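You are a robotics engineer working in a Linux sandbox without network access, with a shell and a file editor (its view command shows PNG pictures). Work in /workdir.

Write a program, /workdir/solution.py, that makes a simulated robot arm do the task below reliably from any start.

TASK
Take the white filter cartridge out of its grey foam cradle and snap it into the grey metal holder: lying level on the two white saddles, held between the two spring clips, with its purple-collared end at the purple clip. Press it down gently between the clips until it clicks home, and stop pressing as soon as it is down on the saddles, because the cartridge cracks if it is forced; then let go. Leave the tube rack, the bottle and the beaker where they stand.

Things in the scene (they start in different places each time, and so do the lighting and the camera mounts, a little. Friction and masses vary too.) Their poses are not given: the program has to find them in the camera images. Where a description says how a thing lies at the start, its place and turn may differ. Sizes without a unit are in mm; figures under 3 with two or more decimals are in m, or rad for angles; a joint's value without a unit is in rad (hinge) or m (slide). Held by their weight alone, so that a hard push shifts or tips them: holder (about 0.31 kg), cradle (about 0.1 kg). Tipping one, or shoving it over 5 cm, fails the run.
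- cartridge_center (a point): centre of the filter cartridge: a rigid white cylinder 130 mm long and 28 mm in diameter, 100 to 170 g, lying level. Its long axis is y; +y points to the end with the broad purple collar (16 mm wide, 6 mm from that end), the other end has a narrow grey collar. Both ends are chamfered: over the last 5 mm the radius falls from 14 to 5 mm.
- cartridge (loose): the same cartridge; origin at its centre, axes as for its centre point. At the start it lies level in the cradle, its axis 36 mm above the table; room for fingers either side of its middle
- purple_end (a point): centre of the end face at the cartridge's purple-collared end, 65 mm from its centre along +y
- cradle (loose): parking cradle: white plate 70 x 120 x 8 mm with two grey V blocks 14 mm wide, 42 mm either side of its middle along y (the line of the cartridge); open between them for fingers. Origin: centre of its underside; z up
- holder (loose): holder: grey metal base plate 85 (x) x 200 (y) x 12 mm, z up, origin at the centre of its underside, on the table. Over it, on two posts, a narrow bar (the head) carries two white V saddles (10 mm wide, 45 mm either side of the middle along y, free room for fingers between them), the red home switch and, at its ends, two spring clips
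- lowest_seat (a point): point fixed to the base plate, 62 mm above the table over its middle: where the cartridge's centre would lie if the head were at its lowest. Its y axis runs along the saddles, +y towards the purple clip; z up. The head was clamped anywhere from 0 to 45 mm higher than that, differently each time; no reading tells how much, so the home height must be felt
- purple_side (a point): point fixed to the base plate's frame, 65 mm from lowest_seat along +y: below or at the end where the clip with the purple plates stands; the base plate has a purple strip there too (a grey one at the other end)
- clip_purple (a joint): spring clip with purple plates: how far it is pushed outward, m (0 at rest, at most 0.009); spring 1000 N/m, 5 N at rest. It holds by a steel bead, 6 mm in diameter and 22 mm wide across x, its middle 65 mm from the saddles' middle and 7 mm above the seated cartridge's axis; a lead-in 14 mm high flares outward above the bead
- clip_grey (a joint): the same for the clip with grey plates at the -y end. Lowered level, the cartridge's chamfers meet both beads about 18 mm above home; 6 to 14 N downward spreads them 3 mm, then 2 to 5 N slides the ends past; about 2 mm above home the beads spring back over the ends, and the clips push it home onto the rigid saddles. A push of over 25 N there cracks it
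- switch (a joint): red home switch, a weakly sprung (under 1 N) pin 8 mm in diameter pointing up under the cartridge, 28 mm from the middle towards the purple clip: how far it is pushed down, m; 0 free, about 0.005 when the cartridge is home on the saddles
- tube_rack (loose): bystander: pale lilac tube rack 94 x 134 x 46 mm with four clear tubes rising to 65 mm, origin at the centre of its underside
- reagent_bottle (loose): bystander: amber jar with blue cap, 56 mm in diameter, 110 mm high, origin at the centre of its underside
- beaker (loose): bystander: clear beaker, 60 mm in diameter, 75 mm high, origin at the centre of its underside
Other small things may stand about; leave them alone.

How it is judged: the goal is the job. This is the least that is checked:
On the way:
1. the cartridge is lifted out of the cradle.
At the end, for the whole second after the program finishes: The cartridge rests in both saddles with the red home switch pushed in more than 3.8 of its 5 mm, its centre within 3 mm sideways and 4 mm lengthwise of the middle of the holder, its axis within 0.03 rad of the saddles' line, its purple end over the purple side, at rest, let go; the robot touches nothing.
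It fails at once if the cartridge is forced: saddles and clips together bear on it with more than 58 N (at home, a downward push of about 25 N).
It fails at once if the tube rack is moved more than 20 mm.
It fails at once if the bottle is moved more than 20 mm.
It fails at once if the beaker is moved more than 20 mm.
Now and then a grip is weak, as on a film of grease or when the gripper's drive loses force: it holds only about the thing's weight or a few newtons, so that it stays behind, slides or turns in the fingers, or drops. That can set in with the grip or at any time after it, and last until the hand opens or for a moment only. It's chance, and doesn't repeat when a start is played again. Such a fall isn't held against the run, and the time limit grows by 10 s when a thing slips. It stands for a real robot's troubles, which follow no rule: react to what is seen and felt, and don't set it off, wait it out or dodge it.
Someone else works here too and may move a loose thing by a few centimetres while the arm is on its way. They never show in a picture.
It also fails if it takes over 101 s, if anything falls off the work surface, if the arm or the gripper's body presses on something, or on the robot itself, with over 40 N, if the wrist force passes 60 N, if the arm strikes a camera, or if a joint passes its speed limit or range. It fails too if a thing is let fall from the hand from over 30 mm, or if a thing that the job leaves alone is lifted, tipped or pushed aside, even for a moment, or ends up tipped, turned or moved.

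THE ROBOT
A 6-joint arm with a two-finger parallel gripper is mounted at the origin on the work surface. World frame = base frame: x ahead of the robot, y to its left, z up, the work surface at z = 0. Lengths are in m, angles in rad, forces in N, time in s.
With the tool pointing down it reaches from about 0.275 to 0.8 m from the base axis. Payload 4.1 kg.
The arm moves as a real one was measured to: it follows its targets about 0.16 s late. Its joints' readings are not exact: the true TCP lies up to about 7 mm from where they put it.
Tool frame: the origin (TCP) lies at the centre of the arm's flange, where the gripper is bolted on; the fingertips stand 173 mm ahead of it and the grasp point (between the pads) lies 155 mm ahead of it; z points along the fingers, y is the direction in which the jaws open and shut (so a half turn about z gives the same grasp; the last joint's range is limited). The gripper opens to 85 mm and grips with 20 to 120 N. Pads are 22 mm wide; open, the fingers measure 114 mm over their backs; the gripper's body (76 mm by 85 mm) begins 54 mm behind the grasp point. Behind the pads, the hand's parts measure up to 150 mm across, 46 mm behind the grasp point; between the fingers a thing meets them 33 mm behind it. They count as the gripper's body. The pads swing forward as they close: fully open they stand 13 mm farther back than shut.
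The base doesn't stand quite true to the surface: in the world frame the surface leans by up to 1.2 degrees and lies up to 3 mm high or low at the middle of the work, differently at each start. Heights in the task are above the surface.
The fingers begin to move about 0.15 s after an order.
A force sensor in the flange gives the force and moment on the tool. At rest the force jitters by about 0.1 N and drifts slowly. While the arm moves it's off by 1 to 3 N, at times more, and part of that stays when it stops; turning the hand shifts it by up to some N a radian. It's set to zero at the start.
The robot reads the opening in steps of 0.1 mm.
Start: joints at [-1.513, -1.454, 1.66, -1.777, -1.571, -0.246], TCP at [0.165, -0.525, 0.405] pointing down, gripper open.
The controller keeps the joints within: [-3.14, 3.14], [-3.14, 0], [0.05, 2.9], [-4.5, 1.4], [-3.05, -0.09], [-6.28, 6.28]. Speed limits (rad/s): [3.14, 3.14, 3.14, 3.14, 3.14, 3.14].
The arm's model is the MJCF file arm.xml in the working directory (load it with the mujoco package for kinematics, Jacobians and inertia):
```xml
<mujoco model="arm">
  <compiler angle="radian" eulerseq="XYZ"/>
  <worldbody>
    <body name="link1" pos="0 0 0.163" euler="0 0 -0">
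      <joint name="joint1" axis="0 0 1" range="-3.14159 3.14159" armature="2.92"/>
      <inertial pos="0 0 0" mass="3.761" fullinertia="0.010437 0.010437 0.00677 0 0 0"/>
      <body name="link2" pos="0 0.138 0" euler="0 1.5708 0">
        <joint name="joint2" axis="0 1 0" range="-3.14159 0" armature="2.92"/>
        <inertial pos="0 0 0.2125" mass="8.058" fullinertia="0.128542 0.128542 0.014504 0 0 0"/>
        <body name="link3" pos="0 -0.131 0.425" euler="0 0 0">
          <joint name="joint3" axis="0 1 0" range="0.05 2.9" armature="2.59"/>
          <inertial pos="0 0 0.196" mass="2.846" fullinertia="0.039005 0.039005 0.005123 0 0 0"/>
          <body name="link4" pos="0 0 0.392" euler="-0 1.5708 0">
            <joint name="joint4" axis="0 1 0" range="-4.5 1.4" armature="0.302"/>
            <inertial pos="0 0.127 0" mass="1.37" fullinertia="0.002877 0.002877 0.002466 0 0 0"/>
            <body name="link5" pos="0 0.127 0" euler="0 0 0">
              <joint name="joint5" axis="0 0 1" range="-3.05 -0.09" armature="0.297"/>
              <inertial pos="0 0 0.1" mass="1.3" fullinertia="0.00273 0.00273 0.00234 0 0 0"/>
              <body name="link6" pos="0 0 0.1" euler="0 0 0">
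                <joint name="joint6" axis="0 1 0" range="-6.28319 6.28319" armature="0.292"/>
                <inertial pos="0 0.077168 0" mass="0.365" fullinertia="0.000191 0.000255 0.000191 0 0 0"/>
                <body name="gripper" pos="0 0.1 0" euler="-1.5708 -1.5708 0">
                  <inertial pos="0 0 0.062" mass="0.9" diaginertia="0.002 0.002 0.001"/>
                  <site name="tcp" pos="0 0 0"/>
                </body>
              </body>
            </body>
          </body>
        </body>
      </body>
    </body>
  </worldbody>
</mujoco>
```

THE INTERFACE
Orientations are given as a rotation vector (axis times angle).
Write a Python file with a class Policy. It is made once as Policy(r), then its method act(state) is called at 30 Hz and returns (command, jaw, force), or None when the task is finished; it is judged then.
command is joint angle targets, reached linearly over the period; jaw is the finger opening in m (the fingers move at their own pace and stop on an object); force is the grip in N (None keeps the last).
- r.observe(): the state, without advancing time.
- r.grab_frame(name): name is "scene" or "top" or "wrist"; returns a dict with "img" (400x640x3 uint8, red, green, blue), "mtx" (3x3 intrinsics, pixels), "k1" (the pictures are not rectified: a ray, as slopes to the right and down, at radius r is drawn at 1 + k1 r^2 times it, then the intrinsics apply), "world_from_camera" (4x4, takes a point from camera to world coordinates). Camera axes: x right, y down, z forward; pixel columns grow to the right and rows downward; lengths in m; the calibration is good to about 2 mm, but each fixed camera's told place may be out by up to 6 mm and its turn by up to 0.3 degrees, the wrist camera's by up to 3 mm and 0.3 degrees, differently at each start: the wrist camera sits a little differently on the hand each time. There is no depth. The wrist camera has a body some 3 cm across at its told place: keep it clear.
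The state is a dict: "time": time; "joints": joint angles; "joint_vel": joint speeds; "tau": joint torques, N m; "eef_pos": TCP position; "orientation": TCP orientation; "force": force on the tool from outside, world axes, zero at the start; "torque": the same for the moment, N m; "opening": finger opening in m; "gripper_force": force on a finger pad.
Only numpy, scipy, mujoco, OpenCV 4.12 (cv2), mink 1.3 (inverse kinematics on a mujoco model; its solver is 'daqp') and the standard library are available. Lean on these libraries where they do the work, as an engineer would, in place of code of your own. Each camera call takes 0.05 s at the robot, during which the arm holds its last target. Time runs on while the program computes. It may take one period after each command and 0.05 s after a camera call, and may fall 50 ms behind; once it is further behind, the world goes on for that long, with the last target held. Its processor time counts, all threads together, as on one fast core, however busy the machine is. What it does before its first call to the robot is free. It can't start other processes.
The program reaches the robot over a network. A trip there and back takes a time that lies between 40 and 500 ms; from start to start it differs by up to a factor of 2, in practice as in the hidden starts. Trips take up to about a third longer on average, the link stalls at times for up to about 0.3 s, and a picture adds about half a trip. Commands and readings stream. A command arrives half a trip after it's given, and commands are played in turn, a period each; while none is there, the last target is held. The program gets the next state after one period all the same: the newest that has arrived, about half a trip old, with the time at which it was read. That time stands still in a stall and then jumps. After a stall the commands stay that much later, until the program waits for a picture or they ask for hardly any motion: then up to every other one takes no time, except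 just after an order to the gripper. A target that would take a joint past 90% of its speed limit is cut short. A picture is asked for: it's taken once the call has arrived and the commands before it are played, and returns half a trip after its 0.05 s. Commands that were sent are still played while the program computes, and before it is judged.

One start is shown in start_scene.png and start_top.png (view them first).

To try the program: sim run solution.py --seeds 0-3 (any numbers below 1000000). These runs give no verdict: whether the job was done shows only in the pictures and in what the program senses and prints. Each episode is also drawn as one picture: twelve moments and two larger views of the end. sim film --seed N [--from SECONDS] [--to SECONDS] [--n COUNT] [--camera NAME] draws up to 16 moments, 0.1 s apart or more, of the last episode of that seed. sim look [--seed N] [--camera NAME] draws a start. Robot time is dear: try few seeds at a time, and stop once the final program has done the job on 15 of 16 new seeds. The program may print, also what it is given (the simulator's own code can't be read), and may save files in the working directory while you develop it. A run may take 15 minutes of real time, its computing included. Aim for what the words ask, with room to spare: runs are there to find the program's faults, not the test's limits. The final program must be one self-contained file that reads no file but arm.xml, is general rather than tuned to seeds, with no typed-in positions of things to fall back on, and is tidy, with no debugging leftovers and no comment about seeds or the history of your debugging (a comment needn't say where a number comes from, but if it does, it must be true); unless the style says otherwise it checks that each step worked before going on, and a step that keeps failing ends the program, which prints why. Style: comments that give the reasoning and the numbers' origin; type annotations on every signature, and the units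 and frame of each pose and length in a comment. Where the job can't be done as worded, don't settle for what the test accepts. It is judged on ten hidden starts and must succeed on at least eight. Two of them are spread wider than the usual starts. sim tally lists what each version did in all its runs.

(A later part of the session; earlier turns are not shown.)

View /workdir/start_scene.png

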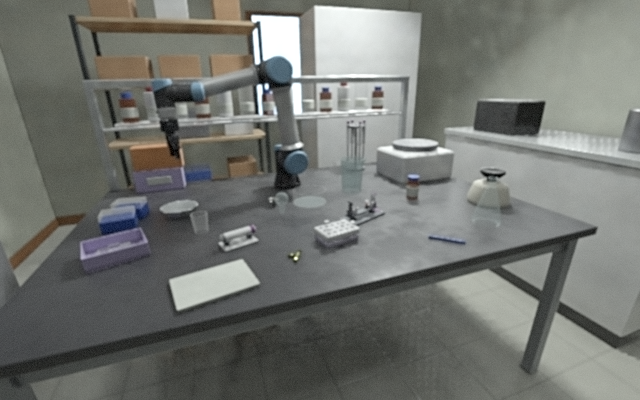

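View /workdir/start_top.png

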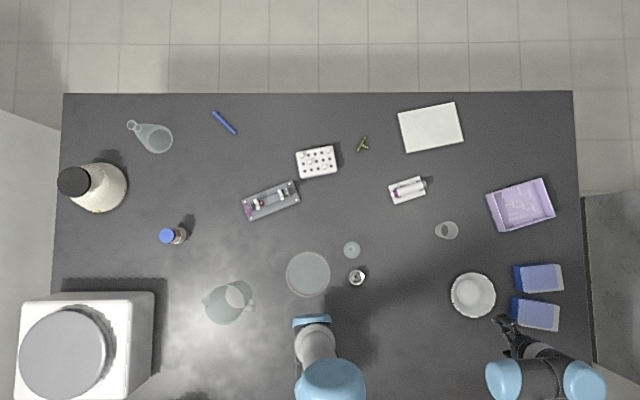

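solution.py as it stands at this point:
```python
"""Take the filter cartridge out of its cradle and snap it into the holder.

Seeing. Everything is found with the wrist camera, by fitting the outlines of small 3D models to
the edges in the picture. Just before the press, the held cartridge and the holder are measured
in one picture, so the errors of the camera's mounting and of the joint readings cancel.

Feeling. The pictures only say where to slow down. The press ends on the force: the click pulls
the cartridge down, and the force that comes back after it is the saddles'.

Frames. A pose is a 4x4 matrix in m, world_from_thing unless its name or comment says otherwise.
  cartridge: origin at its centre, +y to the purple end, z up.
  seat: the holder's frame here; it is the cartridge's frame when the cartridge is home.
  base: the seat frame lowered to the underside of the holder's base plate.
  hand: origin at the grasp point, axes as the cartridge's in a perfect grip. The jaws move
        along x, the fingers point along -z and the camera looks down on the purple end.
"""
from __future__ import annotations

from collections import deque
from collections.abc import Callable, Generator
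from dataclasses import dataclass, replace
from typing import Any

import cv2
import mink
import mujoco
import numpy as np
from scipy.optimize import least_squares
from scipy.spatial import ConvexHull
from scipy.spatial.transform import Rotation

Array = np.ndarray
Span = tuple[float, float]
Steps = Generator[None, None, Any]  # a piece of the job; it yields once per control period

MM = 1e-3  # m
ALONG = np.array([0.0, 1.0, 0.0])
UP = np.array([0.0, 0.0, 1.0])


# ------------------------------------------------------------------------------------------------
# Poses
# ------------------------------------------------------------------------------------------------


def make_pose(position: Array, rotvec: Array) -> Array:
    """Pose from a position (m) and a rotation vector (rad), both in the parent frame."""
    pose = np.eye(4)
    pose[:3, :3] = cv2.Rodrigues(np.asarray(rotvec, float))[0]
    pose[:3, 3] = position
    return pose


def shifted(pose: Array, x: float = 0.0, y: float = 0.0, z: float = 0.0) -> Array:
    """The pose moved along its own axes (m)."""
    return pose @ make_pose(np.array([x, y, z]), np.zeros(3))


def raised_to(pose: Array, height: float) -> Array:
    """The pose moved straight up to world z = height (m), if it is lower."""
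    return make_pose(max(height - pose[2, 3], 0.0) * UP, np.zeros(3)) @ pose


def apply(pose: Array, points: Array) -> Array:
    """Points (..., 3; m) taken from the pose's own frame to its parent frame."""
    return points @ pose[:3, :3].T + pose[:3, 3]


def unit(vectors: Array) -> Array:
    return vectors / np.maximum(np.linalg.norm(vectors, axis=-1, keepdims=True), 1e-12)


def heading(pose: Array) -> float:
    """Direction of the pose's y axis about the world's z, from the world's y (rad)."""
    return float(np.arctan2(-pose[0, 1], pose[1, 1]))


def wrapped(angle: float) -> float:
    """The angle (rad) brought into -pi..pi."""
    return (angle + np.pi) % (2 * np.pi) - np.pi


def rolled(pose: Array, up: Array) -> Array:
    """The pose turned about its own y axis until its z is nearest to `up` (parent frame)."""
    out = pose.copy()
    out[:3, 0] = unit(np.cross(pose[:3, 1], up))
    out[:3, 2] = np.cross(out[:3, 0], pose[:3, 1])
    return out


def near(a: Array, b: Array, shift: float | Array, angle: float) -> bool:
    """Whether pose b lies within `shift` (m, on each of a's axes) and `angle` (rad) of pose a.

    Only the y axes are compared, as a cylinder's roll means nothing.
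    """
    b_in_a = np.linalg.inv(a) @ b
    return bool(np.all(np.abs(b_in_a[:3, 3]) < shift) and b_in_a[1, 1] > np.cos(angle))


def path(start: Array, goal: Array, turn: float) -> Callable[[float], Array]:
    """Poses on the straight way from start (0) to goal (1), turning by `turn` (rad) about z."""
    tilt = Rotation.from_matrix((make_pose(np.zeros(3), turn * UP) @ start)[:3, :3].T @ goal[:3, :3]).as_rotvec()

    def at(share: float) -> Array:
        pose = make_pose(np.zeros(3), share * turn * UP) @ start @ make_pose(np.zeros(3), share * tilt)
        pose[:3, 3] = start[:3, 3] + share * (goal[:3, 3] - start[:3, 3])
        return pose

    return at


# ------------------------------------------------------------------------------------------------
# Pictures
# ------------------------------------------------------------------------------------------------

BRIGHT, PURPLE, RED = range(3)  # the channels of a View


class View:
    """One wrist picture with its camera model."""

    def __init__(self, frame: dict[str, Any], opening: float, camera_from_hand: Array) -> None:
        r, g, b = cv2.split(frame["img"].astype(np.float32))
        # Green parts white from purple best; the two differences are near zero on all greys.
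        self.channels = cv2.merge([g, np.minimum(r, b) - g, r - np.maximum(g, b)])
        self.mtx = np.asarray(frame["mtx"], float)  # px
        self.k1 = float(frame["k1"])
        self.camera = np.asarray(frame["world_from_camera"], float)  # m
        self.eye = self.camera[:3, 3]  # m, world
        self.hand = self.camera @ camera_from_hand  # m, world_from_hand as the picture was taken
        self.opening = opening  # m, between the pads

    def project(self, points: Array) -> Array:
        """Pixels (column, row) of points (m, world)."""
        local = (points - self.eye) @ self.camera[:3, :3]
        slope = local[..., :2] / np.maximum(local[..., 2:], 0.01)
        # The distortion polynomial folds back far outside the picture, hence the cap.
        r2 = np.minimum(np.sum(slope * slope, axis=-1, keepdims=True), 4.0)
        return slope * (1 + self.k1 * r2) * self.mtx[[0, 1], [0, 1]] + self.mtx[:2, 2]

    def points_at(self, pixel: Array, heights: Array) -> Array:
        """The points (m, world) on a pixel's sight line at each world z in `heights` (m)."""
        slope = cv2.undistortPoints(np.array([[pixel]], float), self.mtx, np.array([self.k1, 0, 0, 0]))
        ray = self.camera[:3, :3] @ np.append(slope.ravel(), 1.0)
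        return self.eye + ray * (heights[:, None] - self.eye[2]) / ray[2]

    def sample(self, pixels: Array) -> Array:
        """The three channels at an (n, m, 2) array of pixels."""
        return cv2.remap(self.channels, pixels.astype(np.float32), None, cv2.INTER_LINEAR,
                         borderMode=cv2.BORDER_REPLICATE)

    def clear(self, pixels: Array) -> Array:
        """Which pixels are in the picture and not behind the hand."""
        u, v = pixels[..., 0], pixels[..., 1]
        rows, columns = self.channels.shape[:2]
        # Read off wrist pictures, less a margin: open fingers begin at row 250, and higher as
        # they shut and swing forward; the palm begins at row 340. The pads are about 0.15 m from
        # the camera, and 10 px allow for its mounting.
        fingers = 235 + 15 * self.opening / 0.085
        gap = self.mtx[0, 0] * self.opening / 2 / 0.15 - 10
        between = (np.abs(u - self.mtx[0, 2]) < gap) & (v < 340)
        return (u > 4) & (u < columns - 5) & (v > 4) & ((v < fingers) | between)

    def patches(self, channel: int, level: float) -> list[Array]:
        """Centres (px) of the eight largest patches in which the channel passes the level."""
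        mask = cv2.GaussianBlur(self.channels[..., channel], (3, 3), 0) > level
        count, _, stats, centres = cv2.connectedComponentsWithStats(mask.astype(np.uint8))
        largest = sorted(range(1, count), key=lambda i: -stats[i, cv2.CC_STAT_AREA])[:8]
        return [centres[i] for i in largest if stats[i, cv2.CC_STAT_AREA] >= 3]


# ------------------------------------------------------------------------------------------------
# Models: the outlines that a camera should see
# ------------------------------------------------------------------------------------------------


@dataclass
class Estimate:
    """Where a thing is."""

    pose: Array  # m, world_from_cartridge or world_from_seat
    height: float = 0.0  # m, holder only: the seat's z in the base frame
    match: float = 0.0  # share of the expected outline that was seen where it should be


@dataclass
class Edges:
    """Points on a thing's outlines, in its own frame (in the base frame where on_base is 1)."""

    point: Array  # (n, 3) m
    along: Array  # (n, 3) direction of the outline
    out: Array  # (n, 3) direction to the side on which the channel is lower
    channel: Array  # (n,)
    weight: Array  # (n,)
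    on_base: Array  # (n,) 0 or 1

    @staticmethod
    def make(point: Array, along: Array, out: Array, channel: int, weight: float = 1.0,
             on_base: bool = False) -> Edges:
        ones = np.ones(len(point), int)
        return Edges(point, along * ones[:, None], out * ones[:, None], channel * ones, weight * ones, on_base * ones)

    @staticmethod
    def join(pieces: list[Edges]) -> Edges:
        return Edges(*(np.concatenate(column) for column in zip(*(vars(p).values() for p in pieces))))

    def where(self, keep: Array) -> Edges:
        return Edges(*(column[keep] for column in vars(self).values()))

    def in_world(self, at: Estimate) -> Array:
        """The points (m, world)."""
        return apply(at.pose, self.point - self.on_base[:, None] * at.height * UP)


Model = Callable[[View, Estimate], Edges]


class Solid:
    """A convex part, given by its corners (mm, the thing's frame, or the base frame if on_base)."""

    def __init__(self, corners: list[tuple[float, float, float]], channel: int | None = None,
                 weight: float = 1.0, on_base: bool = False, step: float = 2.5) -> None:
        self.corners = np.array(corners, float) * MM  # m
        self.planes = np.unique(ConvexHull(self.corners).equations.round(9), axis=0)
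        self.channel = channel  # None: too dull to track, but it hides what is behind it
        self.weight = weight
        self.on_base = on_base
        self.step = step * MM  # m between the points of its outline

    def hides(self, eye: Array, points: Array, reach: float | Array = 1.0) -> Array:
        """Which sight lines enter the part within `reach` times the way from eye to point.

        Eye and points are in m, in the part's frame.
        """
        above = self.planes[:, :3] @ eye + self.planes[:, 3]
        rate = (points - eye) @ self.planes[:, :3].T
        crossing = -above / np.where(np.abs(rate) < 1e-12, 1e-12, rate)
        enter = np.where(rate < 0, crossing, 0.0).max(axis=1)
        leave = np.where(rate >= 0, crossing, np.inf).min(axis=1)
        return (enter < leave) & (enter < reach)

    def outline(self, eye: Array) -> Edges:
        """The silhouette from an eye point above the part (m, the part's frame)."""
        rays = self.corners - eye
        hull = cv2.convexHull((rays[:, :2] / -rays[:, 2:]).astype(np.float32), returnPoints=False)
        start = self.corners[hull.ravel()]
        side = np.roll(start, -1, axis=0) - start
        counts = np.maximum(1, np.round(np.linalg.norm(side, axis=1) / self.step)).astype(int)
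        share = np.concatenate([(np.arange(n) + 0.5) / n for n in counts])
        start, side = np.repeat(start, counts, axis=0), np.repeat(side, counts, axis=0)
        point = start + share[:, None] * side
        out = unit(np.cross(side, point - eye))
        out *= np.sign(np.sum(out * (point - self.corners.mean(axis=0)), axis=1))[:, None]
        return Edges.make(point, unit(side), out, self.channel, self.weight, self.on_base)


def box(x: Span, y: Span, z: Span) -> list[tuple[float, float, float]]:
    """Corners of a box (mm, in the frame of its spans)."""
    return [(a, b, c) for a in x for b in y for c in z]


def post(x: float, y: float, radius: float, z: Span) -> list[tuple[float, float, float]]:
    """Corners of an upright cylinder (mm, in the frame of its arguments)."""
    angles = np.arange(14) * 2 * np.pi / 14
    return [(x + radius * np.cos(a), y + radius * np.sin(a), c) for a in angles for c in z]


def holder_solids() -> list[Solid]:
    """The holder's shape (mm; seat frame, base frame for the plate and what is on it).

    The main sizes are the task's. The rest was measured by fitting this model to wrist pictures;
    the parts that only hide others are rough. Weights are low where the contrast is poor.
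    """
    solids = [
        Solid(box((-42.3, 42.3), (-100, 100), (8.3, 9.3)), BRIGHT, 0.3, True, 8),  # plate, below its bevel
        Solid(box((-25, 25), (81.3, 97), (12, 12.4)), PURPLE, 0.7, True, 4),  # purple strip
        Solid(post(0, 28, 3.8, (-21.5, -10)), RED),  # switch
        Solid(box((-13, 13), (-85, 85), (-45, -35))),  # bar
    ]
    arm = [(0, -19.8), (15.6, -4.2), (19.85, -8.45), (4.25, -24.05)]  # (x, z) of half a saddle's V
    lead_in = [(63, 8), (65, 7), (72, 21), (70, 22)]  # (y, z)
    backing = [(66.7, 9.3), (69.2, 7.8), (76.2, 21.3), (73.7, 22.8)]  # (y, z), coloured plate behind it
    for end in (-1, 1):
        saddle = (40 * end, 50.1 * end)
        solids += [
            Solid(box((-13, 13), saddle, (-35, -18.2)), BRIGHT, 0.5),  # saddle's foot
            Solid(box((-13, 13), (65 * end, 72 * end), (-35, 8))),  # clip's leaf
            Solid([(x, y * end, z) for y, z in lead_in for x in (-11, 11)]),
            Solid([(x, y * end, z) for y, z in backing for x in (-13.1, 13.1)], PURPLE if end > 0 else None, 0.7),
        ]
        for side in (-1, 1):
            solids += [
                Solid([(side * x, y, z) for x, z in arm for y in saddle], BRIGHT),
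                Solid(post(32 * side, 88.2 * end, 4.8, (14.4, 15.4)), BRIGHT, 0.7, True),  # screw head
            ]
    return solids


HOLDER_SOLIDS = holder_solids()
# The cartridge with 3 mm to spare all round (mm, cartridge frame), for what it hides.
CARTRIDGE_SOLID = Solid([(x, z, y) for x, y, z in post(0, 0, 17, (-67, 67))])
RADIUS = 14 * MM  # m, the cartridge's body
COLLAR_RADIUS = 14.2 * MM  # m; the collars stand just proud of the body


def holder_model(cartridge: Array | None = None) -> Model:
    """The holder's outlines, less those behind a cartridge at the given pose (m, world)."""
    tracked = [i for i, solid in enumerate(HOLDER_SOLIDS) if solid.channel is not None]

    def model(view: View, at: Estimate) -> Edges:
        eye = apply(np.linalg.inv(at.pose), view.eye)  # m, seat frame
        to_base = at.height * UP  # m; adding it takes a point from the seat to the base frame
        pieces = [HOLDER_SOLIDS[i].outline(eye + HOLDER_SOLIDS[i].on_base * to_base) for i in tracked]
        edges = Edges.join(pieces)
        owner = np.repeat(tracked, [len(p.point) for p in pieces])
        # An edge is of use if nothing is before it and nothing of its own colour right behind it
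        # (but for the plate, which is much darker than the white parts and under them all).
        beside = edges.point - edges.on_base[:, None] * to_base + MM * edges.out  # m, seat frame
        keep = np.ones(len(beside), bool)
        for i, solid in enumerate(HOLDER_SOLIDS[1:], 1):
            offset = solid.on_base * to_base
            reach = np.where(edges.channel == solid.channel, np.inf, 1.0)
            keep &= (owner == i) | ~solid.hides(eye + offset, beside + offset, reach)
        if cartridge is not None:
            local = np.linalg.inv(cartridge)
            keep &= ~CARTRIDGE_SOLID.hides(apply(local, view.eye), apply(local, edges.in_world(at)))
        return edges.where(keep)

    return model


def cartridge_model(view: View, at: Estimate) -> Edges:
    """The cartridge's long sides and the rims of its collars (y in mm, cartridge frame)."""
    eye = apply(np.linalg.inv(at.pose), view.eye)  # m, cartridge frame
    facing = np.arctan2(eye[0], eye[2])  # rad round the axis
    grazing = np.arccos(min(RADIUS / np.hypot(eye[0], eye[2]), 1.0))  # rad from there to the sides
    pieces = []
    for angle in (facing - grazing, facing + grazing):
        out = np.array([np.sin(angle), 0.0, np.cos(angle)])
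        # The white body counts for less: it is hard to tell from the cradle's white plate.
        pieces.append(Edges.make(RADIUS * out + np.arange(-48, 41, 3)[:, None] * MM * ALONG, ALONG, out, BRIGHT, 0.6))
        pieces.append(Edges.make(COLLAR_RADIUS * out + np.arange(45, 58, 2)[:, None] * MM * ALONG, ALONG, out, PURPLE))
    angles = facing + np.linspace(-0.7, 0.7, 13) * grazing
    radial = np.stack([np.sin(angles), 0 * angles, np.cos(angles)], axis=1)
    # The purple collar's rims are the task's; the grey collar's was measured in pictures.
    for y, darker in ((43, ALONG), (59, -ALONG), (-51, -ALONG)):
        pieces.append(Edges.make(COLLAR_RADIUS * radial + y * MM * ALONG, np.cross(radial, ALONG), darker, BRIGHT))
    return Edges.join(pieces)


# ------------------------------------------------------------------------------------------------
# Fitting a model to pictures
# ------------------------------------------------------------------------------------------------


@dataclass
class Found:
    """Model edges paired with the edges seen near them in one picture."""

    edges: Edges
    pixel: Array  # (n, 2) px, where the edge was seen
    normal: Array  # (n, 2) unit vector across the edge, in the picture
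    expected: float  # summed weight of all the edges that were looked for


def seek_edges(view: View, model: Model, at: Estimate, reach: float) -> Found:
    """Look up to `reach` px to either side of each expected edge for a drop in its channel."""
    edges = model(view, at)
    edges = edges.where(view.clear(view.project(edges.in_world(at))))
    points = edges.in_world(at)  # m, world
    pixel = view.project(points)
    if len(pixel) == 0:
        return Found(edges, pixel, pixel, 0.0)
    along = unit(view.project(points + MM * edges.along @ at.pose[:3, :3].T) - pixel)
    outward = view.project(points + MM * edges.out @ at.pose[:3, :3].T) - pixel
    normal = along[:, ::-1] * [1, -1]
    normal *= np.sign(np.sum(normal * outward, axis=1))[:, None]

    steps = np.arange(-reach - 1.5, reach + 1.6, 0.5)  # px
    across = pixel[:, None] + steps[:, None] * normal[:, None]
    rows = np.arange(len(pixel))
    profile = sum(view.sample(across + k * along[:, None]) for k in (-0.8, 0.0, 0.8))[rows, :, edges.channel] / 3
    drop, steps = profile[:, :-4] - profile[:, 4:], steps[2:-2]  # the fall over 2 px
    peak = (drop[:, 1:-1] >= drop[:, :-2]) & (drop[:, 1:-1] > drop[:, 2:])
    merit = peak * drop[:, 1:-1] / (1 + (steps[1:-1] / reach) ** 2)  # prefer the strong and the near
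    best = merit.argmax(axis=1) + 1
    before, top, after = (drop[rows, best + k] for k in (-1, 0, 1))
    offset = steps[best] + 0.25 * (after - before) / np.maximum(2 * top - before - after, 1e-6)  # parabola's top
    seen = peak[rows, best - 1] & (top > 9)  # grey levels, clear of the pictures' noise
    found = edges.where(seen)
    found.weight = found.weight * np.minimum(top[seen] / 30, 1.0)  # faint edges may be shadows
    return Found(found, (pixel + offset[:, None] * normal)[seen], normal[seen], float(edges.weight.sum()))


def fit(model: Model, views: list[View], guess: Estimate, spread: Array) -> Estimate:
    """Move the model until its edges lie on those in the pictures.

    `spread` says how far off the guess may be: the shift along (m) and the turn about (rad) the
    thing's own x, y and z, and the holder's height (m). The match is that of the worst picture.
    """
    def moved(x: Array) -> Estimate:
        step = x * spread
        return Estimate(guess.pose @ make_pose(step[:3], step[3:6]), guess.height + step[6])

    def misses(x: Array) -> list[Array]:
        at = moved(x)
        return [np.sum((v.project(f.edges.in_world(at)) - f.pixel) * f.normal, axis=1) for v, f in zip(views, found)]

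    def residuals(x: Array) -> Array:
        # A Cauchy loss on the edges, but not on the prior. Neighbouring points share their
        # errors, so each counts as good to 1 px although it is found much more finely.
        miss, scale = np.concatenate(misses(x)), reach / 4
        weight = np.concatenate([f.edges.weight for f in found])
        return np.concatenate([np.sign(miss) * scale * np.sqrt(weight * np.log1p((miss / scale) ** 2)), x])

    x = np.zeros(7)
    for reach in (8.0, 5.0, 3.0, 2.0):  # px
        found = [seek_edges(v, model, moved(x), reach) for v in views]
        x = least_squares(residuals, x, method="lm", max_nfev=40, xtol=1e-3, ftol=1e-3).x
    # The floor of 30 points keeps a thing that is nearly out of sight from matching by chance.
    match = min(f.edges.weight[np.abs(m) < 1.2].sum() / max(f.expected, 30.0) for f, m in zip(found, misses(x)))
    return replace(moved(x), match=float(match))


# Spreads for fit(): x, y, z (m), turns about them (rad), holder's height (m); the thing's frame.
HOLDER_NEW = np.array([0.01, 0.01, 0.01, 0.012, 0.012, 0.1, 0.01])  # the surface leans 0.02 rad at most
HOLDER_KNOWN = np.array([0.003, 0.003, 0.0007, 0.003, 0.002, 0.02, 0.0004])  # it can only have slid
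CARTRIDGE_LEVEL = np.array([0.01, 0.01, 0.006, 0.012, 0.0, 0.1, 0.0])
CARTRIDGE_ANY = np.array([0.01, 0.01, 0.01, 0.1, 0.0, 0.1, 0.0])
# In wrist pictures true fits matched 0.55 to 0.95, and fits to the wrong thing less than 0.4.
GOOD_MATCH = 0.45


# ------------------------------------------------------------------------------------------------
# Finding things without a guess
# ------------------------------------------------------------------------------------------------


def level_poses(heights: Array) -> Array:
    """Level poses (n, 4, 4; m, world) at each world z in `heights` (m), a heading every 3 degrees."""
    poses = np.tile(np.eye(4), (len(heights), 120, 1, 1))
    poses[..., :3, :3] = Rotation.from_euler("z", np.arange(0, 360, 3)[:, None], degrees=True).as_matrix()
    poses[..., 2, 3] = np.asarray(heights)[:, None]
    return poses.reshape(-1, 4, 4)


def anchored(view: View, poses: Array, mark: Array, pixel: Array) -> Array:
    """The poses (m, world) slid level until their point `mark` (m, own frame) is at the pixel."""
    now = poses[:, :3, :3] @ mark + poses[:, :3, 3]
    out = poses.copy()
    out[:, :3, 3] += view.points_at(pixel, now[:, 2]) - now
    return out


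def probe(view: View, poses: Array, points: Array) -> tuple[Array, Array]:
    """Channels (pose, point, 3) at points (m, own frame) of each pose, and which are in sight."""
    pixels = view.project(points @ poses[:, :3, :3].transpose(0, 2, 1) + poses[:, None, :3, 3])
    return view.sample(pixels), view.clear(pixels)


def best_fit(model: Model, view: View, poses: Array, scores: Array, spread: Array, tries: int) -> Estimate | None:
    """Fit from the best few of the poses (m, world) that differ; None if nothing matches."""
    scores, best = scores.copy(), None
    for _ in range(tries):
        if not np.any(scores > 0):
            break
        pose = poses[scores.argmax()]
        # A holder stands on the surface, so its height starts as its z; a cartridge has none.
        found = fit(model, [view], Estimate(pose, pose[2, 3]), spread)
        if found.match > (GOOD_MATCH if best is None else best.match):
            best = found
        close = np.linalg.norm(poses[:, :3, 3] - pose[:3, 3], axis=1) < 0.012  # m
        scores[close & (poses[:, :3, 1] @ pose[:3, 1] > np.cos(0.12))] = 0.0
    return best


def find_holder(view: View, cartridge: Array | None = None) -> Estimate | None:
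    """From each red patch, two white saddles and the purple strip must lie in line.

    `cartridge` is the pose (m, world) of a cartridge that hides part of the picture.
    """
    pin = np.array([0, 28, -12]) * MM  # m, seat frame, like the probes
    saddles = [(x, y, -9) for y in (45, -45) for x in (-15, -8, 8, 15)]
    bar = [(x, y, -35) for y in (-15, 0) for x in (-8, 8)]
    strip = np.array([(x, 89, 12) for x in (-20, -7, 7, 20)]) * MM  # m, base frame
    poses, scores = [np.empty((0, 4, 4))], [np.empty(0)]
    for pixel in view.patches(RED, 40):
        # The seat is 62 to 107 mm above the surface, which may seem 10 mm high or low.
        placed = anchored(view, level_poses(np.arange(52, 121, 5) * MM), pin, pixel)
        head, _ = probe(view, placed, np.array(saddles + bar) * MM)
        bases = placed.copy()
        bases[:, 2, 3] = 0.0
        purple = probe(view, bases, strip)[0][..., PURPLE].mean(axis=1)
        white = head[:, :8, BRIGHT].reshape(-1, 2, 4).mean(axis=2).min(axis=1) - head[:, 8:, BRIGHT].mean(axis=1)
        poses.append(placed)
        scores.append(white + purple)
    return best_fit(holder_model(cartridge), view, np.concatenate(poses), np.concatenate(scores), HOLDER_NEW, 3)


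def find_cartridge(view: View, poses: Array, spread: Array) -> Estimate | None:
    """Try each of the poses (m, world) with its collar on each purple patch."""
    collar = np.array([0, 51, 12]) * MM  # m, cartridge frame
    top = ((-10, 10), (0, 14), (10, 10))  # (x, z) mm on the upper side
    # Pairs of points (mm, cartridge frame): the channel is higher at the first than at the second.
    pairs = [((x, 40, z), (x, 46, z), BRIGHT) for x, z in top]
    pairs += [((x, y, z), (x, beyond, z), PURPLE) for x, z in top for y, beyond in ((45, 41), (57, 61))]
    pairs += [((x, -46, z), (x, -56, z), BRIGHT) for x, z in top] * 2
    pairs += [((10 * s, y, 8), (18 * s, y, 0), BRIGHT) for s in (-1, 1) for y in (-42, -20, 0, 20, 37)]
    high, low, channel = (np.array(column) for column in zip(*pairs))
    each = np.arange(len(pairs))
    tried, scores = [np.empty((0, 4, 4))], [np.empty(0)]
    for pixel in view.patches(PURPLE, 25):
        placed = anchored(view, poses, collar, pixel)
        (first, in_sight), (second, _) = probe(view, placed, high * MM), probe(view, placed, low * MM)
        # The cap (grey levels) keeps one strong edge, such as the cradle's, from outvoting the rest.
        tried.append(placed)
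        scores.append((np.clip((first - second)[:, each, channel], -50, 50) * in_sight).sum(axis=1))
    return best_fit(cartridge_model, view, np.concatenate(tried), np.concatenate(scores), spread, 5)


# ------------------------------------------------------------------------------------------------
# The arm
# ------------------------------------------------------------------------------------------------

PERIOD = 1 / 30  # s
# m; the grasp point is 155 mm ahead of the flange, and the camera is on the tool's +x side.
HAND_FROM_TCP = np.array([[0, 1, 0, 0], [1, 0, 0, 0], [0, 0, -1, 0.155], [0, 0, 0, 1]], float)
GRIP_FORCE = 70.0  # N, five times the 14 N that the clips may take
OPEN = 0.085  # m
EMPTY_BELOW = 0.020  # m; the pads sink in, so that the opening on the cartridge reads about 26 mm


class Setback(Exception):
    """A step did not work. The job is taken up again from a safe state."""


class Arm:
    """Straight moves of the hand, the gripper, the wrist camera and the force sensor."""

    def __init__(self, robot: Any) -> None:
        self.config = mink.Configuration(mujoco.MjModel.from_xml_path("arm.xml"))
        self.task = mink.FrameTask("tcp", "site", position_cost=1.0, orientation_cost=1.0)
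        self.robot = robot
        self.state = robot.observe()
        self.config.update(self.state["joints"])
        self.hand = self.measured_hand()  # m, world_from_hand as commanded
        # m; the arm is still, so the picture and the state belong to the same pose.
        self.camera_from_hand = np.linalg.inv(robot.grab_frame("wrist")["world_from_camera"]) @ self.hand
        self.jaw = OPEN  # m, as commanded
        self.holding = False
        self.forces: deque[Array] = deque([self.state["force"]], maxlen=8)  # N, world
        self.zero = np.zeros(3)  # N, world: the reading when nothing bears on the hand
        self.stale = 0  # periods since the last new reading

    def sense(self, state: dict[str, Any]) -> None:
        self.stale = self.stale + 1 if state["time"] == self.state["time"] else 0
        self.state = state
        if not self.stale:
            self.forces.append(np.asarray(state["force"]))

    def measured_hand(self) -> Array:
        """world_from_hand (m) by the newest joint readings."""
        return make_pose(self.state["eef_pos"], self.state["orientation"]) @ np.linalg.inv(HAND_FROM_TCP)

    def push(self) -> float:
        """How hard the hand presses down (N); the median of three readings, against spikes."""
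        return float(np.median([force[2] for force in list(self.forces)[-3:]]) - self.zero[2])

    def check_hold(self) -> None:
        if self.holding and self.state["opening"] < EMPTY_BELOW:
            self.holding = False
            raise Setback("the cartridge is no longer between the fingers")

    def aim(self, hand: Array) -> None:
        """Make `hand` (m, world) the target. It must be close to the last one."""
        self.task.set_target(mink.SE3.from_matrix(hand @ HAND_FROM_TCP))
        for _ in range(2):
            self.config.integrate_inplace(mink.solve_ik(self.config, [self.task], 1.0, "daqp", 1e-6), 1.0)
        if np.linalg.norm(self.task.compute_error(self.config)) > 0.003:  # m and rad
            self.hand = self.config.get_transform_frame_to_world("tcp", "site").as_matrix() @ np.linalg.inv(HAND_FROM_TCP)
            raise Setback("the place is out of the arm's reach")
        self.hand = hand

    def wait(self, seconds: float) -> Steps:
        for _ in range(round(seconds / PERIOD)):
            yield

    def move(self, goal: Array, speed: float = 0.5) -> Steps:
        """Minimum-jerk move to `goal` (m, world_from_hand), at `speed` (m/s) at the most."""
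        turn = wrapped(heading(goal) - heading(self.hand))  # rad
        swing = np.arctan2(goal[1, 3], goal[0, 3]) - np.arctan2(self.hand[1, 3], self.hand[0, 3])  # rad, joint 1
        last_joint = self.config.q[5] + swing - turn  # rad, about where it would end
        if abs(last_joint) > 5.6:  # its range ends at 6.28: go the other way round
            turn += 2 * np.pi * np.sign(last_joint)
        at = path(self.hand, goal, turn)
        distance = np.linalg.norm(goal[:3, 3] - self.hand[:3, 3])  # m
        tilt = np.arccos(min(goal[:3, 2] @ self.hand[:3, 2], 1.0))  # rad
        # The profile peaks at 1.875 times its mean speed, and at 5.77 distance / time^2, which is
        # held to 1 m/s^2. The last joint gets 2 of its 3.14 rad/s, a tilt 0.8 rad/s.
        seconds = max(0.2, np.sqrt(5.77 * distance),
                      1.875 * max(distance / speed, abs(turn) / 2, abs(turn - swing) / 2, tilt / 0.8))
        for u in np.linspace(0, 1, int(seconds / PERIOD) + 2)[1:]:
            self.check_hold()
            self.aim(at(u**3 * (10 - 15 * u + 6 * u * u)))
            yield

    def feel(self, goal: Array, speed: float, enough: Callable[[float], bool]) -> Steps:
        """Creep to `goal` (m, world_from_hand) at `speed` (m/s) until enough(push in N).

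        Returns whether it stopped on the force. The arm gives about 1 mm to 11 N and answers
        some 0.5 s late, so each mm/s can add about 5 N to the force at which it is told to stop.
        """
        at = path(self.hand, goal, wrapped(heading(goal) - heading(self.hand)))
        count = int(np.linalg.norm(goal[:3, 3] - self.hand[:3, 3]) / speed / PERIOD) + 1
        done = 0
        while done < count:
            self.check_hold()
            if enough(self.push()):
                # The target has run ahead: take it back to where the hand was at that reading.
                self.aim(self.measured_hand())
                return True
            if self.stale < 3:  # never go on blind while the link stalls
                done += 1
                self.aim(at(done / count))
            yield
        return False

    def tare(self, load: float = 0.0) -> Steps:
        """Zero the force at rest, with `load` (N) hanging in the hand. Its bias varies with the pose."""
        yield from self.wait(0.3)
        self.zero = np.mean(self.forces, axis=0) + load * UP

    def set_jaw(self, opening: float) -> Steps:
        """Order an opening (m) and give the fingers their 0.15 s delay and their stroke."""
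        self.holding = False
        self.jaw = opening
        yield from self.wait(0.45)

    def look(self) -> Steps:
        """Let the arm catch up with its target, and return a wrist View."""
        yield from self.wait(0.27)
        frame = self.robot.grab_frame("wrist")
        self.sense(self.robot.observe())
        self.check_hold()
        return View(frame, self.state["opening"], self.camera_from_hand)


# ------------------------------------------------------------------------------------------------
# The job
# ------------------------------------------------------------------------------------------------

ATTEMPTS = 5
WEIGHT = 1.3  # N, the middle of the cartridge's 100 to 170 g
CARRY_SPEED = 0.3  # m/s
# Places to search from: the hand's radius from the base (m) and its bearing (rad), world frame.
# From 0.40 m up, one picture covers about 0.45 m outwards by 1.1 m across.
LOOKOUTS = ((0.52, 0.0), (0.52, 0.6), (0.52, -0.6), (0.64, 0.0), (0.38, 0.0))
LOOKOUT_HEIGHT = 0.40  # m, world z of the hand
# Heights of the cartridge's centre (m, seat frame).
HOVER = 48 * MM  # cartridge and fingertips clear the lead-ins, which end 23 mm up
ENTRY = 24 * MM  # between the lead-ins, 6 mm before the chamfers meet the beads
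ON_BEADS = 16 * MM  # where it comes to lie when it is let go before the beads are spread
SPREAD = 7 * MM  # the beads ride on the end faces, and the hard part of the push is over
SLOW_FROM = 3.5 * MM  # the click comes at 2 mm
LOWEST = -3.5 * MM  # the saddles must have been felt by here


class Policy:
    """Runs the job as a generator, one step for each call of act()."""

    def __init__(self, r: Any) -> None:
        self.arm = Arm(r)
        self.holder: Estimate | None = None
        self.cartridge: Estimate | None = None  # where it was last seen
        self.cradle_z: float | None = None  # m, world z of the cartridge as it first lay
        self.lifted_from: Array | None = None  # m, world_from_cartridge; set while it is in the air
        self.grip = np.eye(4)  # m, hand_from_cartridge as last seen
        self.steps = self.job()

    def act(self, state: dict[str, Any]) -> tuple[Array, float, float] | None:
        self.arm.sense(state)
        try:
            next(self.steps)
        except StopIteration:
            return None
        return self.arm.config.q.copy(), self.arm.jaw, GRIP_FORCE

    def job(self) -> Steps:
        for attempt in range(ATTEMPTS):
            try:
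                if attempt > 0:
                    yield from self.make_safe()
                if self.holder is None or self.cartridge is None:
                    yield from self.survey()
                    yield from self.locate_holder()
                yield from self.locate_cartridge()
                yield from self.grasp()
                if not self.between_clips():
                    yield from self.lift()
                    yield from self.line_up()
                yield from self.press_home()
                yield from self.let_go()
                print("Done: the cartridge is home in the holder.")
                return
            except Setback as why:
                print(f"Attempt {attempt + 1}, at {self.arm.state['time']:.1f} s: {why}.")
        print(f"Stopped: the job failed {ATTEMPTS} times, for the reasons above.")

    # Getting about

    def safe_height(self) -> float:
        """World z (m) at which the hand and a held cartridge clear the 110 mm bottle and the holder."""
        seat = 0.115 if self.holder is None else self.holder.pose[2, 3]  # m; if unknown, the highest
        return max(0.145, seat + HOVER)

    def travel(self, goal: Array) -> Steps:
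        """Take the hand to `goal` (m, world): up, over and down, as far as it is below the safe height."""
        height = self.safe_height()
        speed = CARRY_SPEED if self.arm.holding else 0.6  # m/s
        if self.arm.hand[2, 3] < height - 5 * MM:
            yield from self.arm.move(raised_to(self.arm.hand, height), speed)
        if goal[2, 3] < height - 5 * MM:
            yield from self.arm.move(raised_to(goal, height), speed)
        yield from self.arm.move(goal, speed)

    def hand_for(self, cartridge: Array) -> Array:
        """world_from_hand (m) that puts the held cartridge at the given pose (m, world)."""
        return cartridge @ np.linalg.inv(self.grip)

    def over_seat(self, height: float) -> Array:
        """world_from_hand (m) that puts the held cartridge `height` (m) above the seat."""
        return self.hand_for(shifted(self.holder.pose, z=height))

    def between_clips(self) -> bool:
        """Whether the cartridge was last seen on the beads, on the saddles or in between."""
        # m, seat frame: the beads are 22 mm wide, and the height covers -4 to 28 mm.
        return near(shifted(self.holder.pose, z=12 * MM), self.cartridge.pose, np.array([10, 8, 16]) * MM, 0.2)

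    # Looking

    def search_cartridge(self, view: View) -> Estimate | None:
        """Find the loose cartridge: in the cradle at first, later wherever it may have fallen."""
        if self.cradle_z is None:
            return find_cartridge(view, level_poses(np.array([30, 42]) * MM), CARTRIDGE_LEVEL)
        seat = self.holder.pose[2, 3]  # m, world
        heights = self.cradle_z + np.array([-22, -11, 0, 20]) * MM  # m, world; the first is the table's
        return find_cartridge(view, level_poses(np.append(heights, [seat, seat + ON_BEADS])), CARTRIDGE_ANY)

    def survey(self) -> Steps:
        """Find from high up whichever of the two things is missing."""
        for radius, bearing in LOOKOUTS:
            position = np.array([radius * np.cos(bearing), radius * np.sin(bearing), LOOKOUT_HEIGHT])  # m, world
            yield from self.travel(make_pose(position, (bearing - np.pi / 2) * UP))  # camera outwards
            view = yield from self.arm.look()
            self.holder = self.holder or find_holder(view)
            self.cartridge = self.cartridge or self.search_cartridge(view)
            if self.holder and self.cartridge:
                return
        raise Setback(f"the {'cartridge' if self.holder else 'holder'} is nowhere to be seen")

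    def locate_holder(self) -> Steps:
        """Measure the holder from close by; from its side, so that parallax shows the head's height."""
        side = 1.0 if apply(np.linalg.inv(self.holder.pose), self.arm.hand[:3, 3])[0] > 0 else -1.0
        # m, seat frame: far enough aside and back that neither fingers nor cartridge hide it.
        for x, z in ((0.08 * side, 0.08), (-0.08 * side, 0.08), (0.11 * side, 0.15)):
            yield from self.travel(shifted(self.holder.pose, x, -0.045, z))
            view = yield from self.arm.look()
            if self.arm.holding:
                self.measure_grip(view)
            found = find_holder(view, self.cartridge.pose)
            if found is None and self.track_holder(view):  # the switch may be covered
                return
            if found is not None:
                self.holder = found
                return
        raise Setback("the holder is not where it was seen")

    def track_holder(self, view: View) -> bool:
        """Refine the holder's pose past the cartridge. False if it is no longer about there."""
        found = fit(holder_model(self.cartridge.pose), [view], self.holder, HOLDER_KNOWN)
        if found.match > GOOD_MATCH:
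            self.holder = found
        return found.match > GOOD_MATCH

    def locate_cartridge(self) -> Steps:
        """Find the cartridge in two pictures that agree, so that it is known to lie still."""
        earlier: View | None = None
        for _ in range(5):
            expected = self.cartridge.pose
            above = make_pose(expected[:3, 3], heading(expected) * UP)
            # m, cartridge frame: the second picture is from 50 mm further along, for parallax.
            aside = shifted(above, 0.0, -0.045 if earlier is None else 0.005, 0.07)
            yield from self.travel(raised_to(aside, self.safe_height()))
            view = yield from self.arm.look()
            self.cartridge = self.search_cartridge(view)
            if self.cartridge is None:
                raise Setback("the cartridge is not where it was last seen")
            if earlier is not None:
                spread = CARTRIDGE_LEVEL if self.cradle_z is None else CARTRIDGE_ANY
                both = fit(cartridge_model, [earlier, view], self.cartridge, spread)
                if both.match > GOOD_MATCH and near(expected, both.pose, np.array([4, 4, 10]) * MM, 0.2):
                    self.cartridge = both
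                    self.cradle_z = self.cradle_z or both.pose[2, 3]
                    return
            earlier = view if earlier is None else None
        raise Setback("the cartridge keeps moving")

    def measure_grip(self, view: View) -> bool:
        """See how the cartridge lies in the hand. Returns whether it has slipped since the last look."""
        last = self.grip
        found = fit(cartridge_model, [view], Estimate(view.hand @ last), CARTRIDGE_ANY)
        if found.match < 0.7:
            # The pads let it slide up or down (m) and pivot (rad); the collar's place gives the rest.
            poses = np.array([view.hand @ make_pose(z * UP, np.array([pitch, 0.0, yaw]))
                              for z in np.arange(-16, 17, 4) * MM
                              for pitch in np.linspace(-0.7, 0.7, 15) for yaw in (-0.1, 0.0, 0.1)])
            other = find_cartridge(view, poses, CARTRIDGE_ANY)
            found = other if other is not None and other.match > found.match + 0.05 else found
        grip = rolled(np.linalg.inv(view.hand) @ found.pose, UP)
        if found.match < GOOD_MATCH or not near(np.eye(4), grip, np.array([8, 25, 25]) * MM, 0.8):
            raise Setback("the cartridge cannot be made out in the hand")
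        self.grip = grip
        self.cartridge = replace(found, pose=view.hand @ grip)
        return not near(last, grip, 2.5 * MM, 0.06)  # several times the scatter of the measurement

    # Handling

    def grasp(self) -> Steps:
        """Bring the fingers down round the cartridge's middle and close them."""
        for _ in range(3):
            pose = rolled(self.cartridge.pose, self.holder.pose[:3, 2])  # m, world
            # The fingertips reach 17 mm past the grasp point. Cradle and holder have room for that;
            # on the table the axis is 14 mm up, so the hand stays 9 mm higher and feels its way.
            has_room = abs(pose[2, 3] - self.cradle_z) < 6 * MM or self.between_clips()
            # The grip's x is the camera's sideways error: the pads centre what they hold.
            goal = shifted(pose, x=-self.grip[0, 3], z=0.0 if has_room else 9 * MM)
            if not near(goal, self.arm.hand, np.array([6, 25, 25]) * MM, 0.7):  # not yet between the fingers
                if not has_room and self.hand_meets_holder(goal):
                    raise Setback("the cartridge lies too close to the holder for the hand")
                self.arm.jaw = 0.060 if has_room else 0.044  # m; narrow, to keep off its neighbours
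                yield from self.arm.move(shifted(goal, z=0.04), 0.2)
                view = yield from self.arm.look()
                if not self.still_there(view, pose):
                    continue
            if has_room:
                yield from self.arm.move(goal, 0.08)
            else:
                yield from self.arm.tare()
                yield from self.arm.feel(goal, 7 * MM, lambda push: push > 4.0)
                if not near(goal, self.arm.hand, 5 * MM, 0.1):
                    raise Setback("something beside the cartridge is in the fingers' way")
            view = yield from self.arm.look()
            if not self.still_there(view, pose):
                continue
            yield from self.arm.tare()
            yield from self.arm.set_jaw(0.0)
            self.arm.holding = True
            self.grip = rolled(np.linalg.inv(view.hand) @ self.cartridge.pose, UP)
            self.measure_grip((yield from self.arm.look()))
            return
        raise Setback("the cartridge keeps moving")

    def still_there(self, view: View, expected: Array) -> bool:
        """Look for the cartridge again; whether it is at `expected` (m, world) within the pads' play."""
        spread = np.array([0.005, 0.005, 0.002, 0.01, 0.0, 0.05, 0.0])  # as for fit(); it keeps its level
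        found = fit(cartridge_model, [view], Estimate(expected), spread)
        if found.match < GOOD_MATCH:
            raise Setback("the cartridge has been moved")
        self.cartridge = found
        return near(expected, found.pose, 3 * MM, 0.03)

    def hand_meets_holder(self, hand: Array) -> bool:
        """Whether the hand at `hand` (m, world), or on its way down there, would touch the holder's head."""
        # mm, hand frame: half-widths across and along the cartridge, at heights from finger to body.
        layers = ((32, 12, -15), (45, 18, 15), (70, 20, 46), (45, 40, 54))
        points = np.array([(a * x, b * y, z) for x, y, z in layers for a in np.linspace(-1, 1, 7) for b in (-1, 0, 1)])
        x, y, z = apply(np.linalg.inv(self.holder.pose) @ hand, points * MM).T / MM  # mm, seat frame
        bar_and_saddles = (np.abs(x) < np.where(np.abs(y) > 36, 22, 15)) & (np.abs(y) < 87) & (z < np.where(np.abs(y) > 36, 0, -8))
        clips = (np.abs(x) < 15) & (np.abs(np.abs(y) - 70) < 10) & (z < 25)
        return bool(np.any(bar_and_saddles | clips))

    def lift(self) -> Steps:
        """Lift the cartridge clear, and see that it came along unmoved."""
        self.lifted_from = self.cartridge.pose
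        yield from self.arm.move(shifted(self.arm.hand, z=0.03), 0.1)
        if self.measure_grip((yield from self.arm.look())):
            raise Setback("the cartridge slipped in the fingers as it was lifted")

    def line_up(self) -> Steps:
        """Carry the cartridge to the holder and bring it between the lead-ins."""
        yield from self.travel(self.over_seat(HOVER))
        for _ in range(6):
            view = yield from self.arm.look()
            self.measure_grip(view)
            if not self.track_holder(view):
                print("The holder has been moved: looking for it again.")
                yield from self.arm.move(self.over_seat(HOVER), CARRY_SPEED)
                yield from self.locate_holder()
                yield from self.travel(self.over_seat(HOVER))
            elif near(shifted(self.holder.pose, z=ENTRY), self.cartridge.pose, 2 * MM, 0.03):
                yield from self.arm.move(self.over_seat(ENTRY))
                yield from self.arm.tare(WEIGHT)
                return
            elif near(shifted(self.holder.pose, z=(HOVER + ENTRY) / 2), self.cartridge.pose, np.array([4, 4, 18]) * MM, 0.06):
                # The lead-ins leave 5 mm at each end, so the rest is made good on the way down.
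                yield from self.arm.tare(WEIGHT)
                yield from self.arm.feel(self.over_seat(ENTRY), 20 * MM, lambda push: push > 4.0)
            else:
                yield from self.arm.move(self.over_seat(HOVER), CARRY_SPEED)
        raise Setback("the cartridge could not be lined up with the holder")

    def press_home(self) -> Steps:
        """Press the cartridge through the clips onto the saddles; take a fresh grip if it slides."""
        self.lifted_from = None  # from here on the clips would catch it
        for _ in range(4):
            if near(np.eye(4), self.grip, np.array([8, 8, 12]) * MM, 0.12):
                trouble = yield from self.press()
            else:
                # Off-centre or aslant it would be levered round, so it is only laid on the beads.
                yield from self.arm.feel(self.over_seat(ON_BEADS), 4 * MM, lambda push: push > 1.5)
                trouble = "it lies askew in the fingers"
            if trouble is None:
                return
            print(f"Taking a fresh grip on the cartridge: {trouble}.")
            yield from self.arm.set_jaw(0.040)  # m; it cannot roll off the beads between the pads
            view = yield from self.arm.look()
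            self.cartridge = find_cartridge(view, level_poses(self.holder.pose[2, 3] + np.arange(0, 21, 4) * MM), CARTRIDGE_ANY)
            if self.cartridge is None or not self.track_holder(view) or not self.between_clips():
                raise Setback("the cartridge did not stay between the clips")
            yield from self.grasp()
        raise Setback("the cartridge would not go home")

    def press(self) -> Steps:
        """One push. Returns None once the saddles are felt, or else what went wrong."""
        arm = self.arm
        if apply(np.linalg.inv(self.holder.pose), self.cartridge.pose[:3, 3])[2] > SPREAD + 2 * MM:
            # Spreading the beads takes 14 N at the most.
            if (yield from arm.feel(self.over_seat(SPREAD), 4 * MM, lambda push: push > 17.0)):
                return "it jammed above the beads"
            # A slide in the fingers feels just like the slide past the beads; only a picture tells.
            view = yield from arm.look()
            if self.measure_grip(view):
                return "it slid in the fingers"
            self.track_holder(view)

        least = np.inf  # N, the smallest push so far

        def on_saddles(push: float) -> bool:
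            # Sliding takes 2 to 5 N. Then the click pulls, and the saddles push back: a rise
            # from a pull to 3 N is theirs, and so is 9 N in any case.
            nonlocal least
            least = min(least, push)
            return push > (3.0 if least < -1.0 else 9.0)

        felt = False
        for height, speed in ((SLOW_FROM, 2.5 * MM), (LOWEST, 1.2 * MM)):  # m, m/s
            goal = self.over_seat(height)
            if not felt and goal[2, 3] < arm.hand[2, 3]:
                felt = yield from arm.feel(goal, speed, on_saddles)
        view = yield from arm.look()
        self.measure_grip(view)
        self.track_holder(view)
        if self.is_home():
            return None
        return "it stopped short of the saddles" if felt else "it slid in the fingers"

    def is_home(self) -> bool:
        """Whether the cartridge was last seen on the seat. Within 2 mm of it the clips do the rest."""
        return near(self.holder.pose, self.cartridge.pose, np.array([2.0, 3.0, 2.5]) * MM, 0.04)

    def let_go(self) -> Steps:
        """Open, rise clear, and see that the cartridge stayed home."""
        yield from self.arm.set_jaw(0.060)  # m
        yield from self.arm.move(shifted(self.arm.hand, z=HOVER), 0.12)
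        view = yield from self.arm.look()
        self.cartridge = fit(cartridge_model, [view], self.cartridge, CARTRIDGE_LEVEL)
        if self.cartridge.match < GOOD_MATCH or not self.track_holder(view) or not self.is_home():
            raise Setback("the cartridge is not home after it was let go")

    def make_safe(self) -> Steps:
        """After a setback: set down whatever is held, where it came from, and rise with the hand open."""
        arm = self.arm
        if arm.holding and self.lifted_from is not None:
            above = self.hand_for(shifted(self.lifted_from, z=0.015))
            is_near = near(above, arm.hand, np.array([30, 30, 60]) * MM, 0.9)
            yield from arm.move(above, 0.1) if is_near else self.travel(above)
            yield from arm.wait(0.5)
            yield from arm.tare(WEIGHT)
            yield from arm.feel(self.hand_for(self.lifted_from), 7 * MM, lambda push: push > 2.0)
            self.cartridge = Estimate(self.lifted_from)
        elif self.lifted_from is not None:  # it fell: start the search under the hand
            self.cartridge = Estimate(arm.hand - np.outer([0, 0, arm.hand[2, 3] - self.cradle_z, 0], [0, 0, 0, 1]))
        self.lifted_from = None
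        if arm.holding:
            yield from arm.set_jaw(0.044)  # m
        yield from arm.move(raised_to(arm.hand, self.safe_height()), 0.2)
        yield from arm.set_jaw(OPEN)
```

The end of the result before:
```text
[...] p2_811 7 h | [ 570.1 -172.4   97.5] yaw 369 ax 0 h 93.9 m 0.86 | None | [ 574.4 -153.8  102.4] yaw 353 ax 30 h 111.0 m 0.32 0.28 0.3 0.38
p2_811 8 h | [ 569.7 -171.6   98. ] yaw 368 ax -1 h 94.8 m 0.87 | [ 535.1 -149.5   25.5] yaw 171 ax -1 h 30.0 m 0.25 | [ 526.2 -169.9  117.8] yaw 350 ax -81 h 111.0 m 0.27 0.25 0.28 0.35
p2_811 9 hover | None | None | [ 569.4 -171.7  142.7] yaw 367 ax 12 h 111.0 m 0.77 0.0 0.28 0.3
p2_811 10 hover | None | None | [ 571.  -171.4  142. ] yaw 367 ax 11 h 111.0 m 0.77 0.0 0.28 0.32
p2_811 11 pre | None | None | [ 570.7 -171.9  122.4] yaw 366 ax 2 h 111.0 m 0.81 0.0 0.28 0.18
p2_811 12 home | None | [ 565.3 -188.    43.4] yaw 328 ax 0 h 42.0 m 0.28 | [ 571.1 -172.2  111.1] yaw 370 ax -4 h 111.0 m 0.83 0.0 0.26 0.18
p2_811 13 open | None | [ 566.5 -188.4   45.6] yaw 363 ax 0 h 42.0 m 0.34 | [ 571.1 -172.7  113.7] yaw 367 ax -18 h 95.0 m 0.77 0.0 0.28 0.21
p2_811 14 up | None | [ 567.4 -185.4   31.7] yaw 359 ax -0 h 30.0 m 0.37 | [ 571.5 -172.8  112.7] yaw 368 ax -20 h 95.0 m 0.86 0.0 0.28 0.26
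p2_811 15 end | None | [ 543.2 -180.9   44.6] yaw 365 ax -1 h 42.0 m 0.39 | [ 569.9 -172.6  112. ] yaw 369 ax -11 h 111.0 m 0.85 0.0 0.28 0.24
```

```bash
cd /workdir; cat > t4.py <<'E'
import pickle,numpy as np
src=open('solution.py').read()
np.set_printoptions(precision=1,suppress=True,linewidth=200)
S=[]
for n,ids in [('p1_0.4466',[10,11,13,14]),('p1_0.4482',[10,11,12,13]),('p2_781',[1,2,3,14]),('p2_811',[1,2,3,7,8,9,11,14,15])]:
    fr=pickle.load(open(f'd/{n}.pkl','rb'))[0];S+=[fr[i] for i in ids]
import sys,types
G=None
for g,rc,r in [(-51,14.2,14),(-50,14.2,14),(-49.5,14.2,14),(-49,14.2,14),(-50,14.4,14),(-50,14.4,14.15),(-50,14.0,14)]:
    m=types.ModuleType('m');sys.modules['m']=m;exec(src.replace('(-51, -ALONG)',f'({g}, -ALONG)').replace('14.2 * MM',f'{rc} * MM').replace('RADIUS = 14 *',f'RADIUS = {r} *'),m.__dict__)
    V=[m.View(f,f['st']['opening'],np.eye(4)) for f in S]
    if G is None: G=[m.find_cartridge(v,m.level_poses(np.array([.02,.036,.11,.14,.17])),m.CARTRIDGE_ANY) for v in V]
    E=[m.fit(m.cartridge_model,[v],m.Estimate(m.make_pose(e.pose[:3,3],m.heading(e.pose)*m.UP)),m.CARTRIDGE_ANY) for v,e in zip(V,G)]
    print(g,rc,r);print(np.array([[e.pose[2,3]*1e3,e.pose[2,1]*1e3,e.match*100] for e in E]).T)
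E
OMP_NUM_THREADS=1 python t4.py
```

```text
-51 14.2 14
[[ 32.   35.9  35.6  37.1  29.9  35.4  39.1  34.4  34.5  36.1  38.4  22.3  33.2  35.   37.2 172.3 174.2 143.3 122.7 112.9 112.2]
 [-49.7 -27.6 -23.8 -16.8 -51.1 -11.5 -31.  -17.8 -46.  -20.4 -27.7  33.  -37.8 -15.5  -3.8  10.2   3.    0.5  -2.  -17.3  -6.8]
 [ 80.7  81.5  76.7  88.7  70.4  67.5  82.6  66.6  78.   81.3  82.   92.8  77.5  67.2  59.2  79.3  77.8  77.6  80.7  85.8  84.8]]
-50 14.2 14
[[ 33.6  37.1  36.2  38.5  31.3  36.4  39.1  34.8  35.9  36.8  38.4  22.4  34.6  35.7  37.2 172.3 174.2 143.3 122.7 113.3 113.4]
 [-65.6 -39.6 -37.  -26.7 -66.4 -24.  -31.  -31.3 -59.6 -34.1 -27.7  15.1 -51.6 -29.   -3.8  10.2   3.    0.5  -2.  -31.3 -20.1]
 [ 80.6  80.9  77.5  88.6  69.9  67.1  82.6  66.6  78.9  81.9  82.   92.8  77.4  67.3  59.2  79.3  77.8  77.6  80.7  85.9  84.8]]
-49.5 14.2 14
[[ 34.3  37.7  36.6  39.2  32.1  36.9  39.1  35.1  36.7  37.1  38.4  22.5  35.4  36.   37.2 172.3 174.2 143.3 122.7 113.6 114. ]
 [-73.7 -45.5 -43.1 -31.  -72.9 -30.5 -31.  -38.  -65.3 -41.4 -27.7   5.3 -58.3 -35.3  -3.8  10.2   3.    0.5  -2.  -37.8 -27.2]
 [ 80.6  80.7  77.7  88.1  69.9  67.1  82.6  66.6  78.4  81.3  82.   92.8  77.4  67.3  59.2  79.3  77.8  77.6  80.7  85.9  84.7]]
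-49 14.2 14
[[ 35.2  38.2  36.9  39.9  33.   37.4  39.1  35.3  37.6  37.5  38.4  22.7  36.1  36.4  37.2 172.3 174.2 143.3 122.7 113.8 114.6]
 [-79.8 -51.5 -50.4 -34.4 -79.4 -37.7 -31.  -44.6 -69.5 -48.1 -27.7  -4.  -64.6 -41.6  -3.8  10.2   3.    0.5  -2.  -44.7 -33.7]
 [ 80.6  80.8  78.   87.7  70.   67.   82.6  66.6  78.4  81.2  82.   92.8  76.7  67.3  59.2  79.3  77.8  77.6  80.7  85.9  84.6]]
-50 14.4 14
[[ 33.4  36.8  35.7  38.3  31.1  36.2  39.   34.2  35.8  36.4  38.1  22.5  34.4  35.4  37.  171.9 173.9 143.  122.3 113.2 113.1]
 [-63.8 -41.2 -41.2 -28.1 -65.1 -21.9 -35.8 -35.4 -56.4 -36.4 -31.4  17.5 -51.3 -28.8  -1.9  13.3   6.8   5.9   2.3 -29.9 -22.1]
 [ 80.7  80.9  77.5  88.6  70.4  66.   82.3  67.   78.5  82.   82.   92.4  75.9  66.8  58.6  78.7  77.2  77.6  79.3  85.   84.8]]
-50 14.4 14.15
[[ 32.9  36.7  35.4  38.1  30.7  36.1  37.5  33.8  35.8  36.2  37.6  20.4  34.3  35.2  36.4 171.7 173.6 142.7 122.1 112.6 112.9]
 [-70.2 -42.3 -44.9 -26.5 -70.6 -25.  -22.9 -40.7 -55.6 -39.4 -27.1  -1.3 -54.3 -31.6   4.4  10.3   4.    3.5  -1.6 -37.7 -25. ]
 [ 80.2  80.5  77.5  87.8  69.4  66.5  82.7  66.6  78.5  81.   81.7  92.8  76.2  66.6  57.6  78.6  77.3  76.9  80.5  85.4  84.8]]
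-50 14.0 14
[[ 34.3  37.4  36.7  38.8  31.8  36.6  39.2  35.6  36.3  37.2  38.7  22.8  34.9  36.2  37.5 172.7 174.6 143.7 123.  113.5 113.6]
 [-58.  -36.6 -32.8 -24.7 -63.7 -24.3 -27.2 -24.6 -56.5 -31.  -19.1  16.3 -50.6 -24.7  -0.7   9.7  -0.1  -1.7  -1.6 -31.4 -19.3]
 [ 80.1  80.9  77.6  88.6  69.9  67.5  82.6  66.5  79.   81.5  82.   92.8  77.4  67.3  58.7  79.3  77.7  78.8  80.6  87.1  84.8]]
```

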